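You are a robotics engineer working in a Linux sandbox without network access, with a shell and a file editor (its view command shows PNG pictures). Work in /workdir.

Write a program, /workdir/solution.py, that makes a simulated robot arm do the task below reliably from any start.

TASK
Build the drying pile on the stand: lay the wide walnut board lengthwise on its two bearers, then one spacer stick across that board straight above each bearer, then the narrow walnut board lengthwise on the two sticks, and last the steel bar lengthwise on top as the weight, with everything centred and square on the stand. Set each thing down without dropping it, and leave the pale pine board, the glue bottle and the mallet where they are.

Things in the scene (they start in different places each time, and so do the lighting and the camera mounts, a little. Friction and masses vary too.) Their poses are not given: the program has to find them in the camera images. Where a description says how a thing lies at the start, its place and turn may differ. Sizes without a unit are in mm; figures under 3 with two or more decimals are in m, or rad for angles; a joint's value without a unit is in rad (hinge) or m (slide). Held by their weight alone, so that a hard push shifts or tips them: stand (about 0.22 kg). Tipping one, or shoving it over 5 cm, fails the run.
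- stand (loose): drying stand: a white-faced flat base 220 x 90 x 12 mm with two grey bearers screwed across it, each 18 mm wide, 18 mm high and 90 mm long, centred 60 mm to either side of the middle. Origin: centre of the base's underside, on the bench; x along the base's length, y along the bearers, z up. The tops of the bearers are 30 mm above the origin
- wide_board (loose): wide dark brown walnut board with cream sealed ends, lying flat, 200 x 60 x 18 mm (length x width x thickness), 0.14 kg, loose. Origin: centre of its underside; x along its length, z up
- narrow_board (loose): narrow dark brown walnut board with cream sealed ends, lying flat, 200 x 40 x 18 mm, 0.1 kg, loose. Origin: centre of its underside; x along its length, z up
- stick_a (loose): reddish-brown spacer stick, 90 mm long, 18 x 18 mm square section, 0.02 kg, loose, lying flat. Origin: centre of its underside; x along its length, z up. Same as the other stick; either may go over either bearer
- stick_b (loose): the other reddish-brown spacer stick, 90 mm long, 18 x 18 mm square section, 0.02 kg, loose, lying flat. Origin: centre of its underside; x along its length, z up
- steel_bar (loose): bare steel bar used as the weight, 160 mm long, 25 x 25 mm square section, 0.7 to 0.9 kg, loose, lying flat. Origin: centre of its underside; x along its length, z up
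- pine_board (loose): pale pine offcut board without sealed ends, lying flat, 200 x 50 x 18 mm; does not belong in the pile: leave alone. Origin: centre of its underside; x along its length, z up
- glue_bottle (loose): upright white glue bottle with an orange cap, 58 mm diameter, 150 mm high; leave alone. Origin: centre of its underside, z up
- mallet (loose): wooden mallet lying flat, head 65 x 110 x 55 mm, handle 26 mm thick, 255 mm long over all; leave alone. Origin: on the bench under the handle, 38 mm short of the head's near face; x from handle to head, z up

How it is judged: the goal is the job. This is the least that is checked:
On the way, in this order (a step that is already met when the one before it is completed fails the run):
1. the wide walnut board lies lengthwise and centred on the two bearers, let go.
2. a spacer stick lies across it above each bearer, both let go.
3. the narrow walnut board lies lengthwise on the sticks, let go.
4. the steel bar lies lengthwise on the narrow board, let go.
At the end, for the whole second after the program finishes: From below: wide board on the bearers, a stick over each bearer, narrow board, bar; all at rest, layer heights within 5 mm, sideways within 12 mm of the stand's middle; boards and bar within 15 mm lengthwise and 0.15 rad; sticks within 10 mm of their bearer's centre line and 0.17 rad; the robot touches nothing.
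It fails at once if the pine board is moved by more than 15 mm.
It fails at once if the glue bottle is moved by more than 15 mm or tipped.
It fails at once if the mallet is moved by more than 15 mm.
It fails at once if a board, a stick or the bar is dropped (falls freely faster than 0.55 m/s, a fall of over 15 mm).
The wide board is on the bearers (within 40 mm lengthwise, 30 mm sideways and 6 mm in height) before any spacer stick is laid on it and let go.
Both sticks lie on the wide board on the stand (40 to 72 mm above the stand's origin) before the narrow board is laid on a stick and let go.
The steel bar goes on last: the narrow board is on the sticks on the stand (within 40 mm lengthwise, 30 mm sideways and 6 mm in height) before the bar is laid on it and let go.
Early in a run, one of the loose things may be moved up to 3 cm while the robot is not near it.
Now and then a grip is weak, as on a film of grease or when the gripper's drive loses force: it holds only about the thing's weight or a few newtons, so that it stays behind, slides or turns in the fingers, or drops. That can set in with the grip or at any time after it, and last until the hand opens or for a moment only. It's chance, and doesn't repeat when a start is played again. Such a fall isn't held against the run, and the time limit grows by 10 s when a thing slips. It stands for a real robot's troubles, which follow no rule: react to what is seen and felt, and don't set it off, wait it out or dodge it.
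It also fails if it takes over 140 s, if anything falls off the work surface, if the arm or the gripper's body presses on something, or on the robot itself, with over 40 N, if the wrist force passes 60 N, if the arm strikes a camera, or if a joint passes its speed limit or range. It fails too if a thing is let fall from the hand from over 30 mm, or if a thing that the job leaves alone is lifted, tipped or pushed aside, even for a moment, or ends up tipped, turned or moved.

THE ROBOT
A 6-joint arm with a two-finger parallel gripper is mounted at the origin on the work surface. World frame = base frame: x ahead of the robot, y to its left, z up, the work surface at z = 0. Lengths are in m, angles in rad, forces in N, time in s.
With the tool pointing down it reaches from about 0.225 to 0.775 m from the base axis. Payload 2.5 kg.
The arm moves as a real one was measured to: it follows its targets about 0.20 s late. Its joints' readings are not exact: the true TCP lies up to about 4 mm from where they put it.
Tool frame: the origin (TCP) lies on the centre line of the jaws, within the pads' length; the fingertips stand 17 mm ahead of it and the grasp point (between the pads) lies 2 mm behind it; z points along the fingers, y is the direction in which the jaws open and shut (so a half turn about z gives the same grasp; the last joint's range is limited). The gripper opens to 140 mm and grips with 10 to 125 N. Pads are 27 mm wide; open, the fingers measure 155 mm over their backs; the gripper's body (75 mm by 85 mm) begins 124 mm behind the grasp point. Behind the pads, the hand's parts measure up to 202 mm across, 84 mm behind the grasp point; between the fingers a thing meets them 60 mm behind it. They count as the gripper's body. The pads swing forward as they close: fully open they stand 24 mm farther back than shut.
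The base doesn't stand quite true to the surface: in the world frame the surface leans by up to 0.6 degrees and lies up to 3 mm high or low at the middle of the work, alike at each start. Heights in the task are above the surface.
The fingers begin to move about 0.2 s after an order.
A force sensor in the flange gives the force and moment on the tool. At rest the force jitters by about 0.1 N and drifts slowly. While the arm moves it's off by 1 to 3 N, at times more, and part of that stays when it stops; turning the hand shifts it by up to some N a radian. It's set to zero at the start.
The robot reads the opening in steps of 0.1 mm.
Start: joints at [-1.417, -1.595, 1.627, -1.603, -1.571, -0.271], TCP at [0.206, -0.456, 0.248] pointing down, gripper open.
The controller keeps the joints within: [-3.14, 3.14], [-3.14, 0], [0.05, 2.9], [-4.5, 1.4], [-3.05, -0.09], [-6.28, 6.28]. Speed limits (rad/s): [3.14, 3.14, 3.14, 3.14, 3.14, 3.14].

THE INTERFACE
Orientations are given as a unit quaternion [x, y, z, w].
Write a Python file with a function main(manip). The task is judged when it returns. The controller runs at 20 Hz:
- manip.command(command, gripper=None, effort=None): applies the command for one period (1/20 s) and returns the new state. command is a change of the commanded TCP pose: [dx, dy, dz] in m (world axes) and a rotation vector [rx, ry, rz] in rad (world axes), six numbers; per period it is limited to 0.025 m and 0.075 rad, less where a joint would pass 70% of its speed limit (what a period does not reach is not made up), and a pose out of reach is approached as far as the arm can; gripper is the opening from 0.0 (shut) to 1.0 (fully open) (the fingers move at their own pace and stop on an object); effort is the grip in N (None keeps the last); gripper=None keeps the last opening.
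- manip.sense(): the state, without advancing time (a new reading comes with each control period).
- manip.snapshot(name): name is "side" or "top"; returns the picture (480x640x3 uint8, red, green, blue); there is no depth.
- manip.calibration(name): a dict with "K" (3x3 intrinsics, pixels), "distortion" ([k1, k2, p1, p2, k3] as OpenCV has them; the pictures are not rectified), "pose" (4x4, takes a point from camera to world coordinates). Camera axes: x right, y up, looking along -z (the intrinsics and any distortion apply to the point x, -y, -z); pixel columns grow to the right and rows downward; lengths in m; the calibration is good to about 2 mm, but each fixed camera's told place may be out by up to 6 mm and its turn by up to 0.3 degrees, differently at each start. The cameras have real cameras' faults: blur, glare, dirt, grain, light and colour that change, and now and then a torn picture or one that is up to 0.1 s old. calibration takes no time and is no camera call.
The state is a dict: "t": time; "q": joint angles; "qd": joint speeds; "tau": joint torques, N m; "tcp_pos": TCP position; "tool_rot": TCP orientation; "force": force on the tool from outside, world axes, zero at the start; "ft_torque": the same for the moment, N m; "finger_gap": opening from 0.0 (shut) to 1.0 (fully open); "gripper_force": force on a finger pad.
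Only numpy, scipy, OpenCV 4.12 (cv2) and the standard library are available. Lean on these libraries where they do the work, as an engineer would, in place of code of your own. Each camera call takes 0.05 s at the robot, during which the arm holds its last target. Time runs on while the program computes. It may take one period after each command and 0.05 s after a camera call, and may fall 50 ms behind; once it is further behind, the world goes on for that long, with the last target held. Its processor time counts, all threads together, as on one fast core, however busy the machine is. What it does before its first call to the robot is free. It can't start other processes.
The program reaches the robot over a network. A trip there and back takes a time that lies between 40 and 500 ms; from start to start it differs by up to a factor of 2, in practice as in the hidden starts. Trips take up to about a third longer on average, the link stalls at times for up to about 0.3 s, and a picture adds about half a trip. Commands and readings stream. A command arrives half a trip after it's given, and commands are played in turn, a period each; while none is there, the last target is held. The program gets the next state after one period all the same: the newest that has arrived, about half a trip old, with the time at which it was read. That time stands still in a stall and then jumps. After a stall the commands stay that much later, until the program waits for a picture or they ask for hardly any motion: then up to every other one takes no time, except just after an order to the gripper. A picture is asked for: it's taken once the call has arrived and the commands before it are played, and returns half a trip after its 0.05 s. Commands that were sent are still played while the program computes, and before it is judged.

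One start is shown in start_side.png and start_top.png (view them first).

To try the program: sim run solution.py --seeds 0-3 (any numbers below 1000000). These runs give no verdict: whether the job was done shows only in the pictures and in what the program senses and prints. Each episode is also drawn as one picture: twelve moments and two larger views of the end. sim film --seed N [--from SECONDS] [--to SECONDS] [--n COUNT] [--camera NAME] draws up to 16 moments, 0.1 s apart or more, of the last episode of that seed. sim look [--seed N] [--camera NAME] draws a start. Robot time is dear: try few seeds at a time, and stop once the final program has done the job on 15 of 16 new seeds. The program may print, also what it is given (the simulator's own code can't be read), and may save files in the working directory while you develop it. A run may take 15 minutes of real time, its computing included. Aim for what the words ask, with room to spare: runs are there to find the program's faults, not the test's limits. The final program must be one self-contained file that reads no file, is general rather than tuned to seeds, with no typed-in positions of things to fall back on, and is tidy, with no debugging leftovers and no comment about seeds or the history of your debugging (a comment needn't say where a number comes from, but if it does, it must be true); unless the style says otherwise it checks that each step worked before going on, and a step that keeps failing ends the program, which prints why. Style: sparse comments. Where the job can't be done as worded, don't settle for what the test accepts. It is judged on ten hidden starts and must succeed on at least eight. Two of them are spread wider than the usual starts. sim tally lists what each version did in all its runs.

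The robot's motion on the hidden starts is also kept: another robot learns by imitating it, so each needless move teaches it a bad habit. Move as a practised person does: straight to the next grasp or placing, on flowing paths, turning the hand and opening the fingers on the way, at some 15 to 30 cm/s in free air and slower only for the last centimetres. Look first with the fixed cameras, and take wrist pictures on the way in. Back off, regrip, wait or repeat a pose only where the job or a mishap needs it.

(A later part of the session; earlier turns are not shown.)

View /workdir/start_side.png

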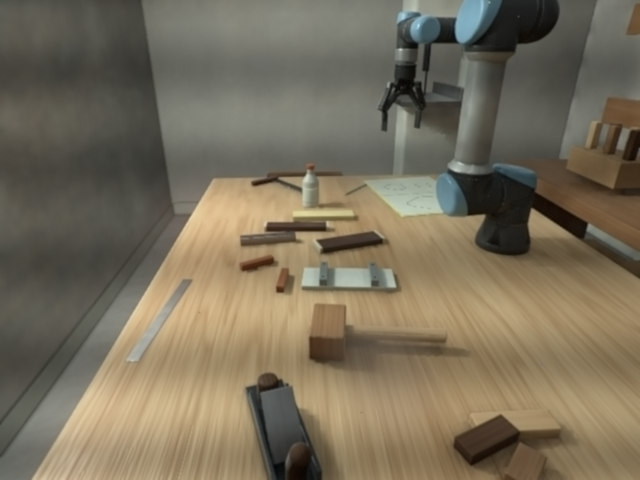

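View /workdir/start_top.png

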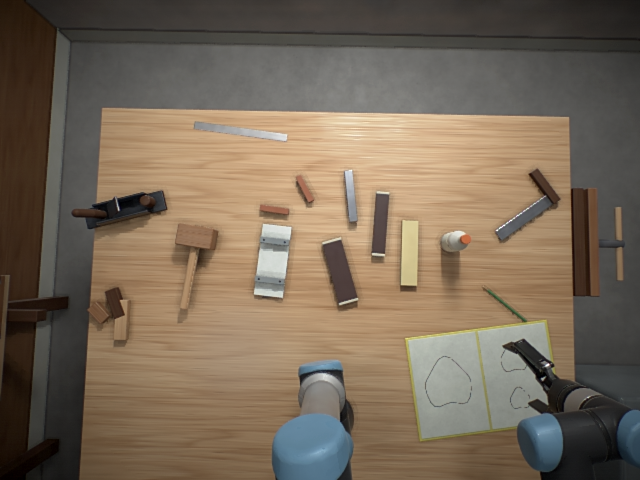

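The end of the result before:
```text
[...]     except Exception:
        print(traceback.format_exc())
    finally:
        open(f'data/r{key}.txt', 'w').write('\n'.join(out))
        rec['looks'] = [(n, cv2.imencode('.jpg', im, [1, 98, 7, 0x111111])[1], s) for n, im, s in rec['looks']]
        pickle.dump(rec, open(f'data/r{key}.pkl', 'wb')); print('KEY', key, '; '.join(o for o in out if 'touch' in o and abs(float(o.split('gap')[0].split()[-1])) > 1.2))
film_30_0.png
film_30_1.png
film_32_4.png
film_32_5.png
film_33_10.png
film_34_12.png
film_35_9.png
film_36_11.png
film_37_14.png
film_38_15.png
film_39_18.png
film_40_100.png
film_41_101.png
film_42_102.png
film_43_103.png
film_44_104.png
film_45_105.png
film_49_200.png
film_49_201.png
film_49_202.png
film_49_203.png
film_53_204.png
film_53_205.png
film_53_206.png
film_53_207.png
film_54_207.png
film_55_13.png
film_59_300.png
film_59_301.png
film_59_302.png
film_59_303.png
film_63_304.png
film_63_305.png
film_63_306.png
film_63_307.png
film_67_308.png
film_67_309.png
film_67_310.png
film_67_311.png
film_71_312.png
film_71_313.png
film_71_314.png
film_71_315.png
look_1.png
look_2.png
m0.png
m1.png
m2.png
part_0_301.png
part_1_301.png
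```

View /workdir/pics/film_71_314.png

```bash
cd /workdir && sed -n 298,415p vis.py; sim film --seed 314 --camera top --n 16
```

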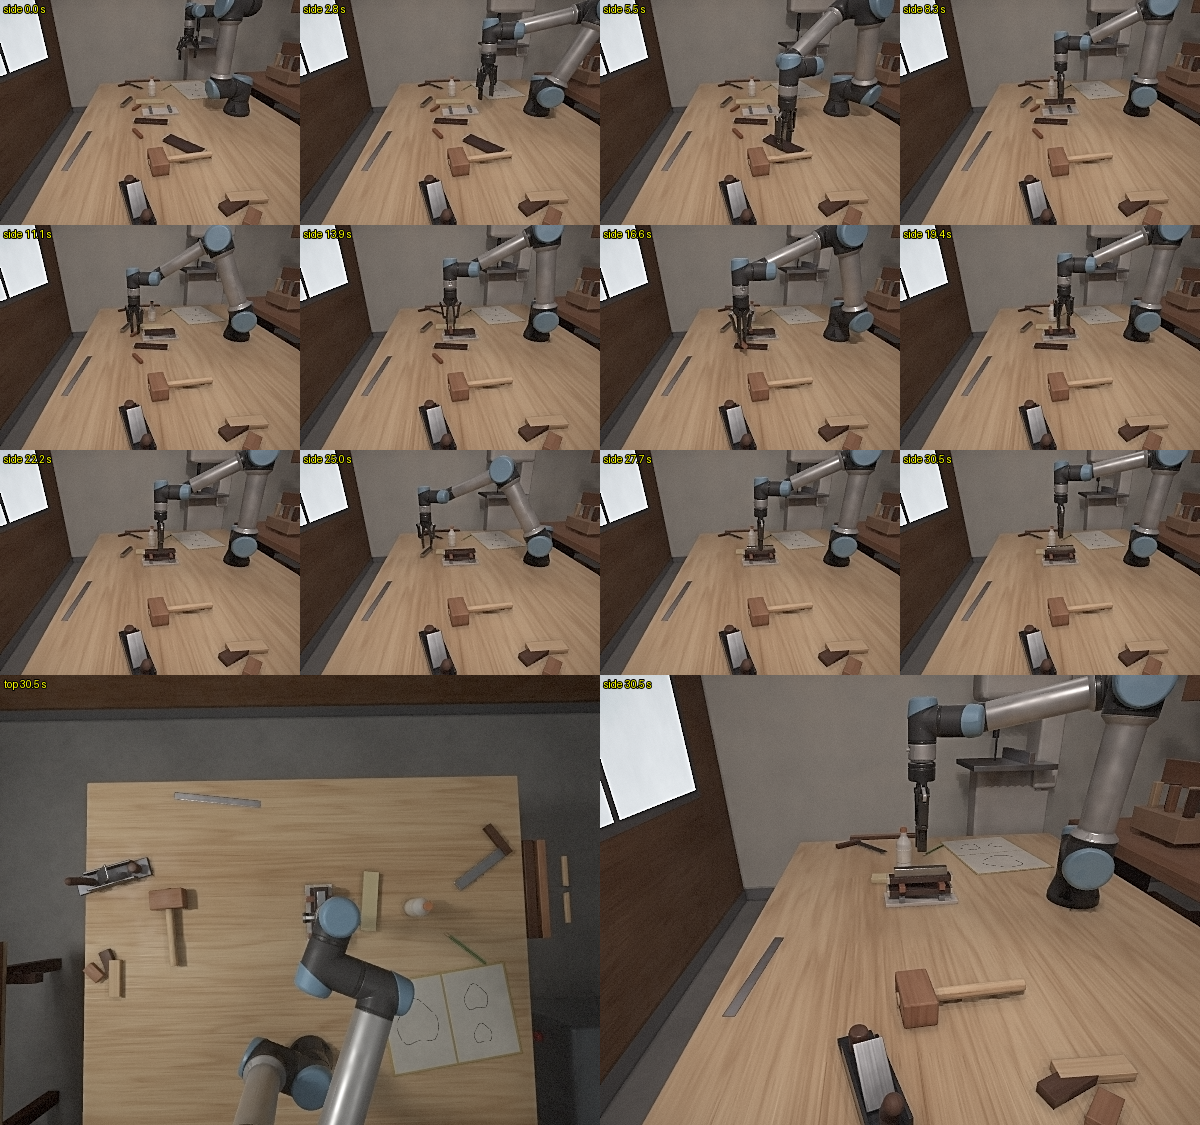

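```text
        ring = np.cos(angle) * out + np.sin(angle) * np.cross(down, out)
        rings = ((0.034, 0), (0.035, 0.007), (0.0367, 0.018), (0.038, 0.037 + 0.018 * np.cos(angle)))
        hull = self.camera.project(np.concatenate([top + radius * ring + depth * down for radius, depth in rings]))
        if not ((hull > 8) & (hull < [631, 471])).all():
            return None
        normals = np.hstack([np.cos(angle), np.sin(angle)])
        extent = normals @ hull.T
        crisp = extent.max(1) - extent[:, :2 * len(ring)].max(1) < 1.6  # the cap's skirt is often in shade
        normals, rim, shift = normals[crisp], hull[extent[crisp, :3 * len(ring)].argmax(1)], np.zeros(2)
        for reach in (8, 3):
            offsets = np.arange(-4 * reach - 4, 4 * reach + 5) / 4
            colour = sample(self.image, (rim + shift)[:, None] + normals[:, None] * offsets[:, None])
            blue = np.maximum(colour[..., 2] - colour[..., 0], 0)
            drop = blue[:, :-8] - blue[:, 8:]
            found, strong = offsets[4:-4][drop.argmax(1)], drop.max(1) > 8
            good = strong
            for limit in (3, 1.6, 1.0):
                if good.sum() < 16:
                    return None
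                move = np.linalg.lstsq(normals[good], found[good], rcond=None)[0]
                good = strong & (np.abs(normals @ move - found) < limit)
            shift += move
        return (top, self.camera.project(top) + shift) if good.mean() > 0.6 else None


def scan(edges, moves):
    """Summed edge strength for each change of pose."""
    total = np.zeros(len(moves))
    for strength, jacobian, weight in edges:
        columns = 2 * moves @ jacobian.T + strength.shape[1] // 2
        rows = np.broadcast_to(np.arange(len(weight)), columns.shape)
        total += cv2.remap(strength, columns.astype(np.float32), rows.astype(np.float32), cv2.INTER_CUBIC) @ weight
    return total


def fit(thing, pose, pictures, others=(), shifts=(0.006,), lengthwise=False):
    """Slides and turns a thing until its edges match the pictures: pose, quality, amount seen."""
    pose = pose.copy()
    for shift in shifts:
        span = np.array([shift, shift, 0, min(shift / thing.size[0] * 2, 0.4), 0, 0])
        edges = {p.name: e for p in pictures if (e := p.edges(thing, pose, others, span))}
        seen = sum(weight.sum() for _, _, weight in edges.values())
        if seen < 2:
            return pose, 0.0, seen
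        run = np.linspace(-1, 1, 2 * max(int(shift / 0.004), 2) + 1)
        unit = grid(run, run, [0], np.linspace(-1, 1, min(len(run) + 2, 11)), [0], [0])
        if lengthwise:
            unit = np.outer(run, [np.cos(pose[3]), np.sin(pose[3]), 0, 0, 0, 0])
        move = np.zeros(6)
        for scale in (1, 0.3, 0.1) if shift < 0.008 else (1,):
            moves = move + scale * span * unit
            score = scan(edges.values(), moves)
            best = np.argmax(score - 0.05 * ((moves / (span + 1e-9)) ** 2).sum(1))
            move = moves[best]
        pose += move
    return pose, score[best] / sum(thing.usual[name] * e[2].sum() for name, e in edges.items()), seen


class Plan:
    """A picture redrawn as a map of the bench, in colours relative to the bench's own."""
    CELL = 0.004
    ORIGIN = np.array([0.16, -0.58])
    XY = ORIGIN + CELL * np.indices((176, 291)).transpose(1, 2, 0)
    REACHED = (np.hypot(*XY.T).T > REACH[0]) & (np.hypot(*XY.T).T < REACH[1])
    HEIGHT = 0.016

    def __init__(self, picture):
        self.camera = picture.camera
        px = self.camera.project(np.dstack([self.XY, np.full(self.XY.shape[:2], self.HEIGHT)]))
        colour, arm = sample(picture.image, px), sample(picture.arm, px) > 0
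        colour[arm] = np.median(colour[~arm][::7], axis=0)
        bench = cv2.medianBlur(colour[::3, ::3].astype(np.uint8), 21)
        self.colour = np.log((colour + 15) / (cv2.resize(bench, colour.shape[1::-1]) + np.float32(15)))
        self.colour[arm] = 0

    def raised(self, pose, height):
        """Where a thing seen on the map really is, if its upper face is at that height."""
        xy = self.camera.to_plane(self.camera.project(np.r_[pose[:2], self.HEIGHT]), height)[:2]
        return flat_pose(xy, pose[3])

    def lifted(self, pose, thing, supports):
        """Where a candidate really is, if it rests on the things under it."""
        px = self.camera.project(pose[:3] + [0, 0, thing.size[2]])
        for _ in range(2):
            height = thing.resting(pose, supports)[2] + thing.size[2]
            pose = flat_pose(self.camera.to_plane(px, height), pose[3])
        return thing.resting(pose, supports)

    def tinted(self, tint, taken):
        image = np.clip(self.colour @ np.float32(tint), 0, 1.2)
        for thing in taken:
            low, high = ((thing.pose[:2] + [[-0.13], [0.13]] - self.ORIGIN) / self.CELL).clip(0).astype(int)
            window = np.s_[low[0]:high[0], low[1]:high[1]]
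            image[window][thing.distance(self.XY[window]) < 0.004] = 0
        return image

    def candidates(self, thing, tint, count, taken=()):
        """Places where a patch of the thing's size and that tint stands out on all sides, best first."""
        image = self.tinted(tint, taken)
        length, width = thing.face[:2]
        size = max(3, int(width / self.CELL)) | 1
        body = cv2.blur(image, (size, size))
        ridge = (body - cv2.blur(image, (2 * size + 3,) * 2)) * self.REACHED
        ridge[ridge < 0.55 * cv2.dilate(ridge, np.ones((size, size)))] = 0
        stride = 1 + (size > 5)
        cells = np.argwhere(ridge[::stride, ::stride] > 0.012) * stride
        cells = cells[np.argsort(-ridge[tuple(cells.T)])[:700]]
        if not len(cells):
            return []
        inside = grid(np.linspace(-1, 1, 5) * (length / 2 - 0.009), np.array([-1, 1]) * max(width / 2 - 0.011, 0))
        sides = grid(np.linspace(-1, 1, 4) * length / 3, np.array([-1, 1]) * (width / 2 + 0.013))
        ends = grid(np.array([-1, 1]) * (length / 2 + 0.013), np.array([-1, 1]) * width / 5)
        yaws = np.linspace(-np.pi / 2, np.pi / 2, 24, endpoint=False)
        probes = (np.concatenate([inside, sides, ends]) @ [1, 1j])[:, None] * np.exp(1j * yaws) / self.CELL
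        probes = np.float32(np.stack([probes.imag, probes.real], -1)).reshape(-1, 1, 2)
        v = sample(cv2.blur(image, (3, 3)), probes + np.float32(cells[:, ::-1])).reshape(-1, len(yaws), len(cells))
        around = np.array([v[10:18:2].mean(0), v[11:18:2].mean(0), v[18:20].mean(0), v[20:].mean(0)])
        level = (v[:10].mean(0) + v[:10].min(0)) / 2
picture: /workdir/pics/part_2_314.png
```

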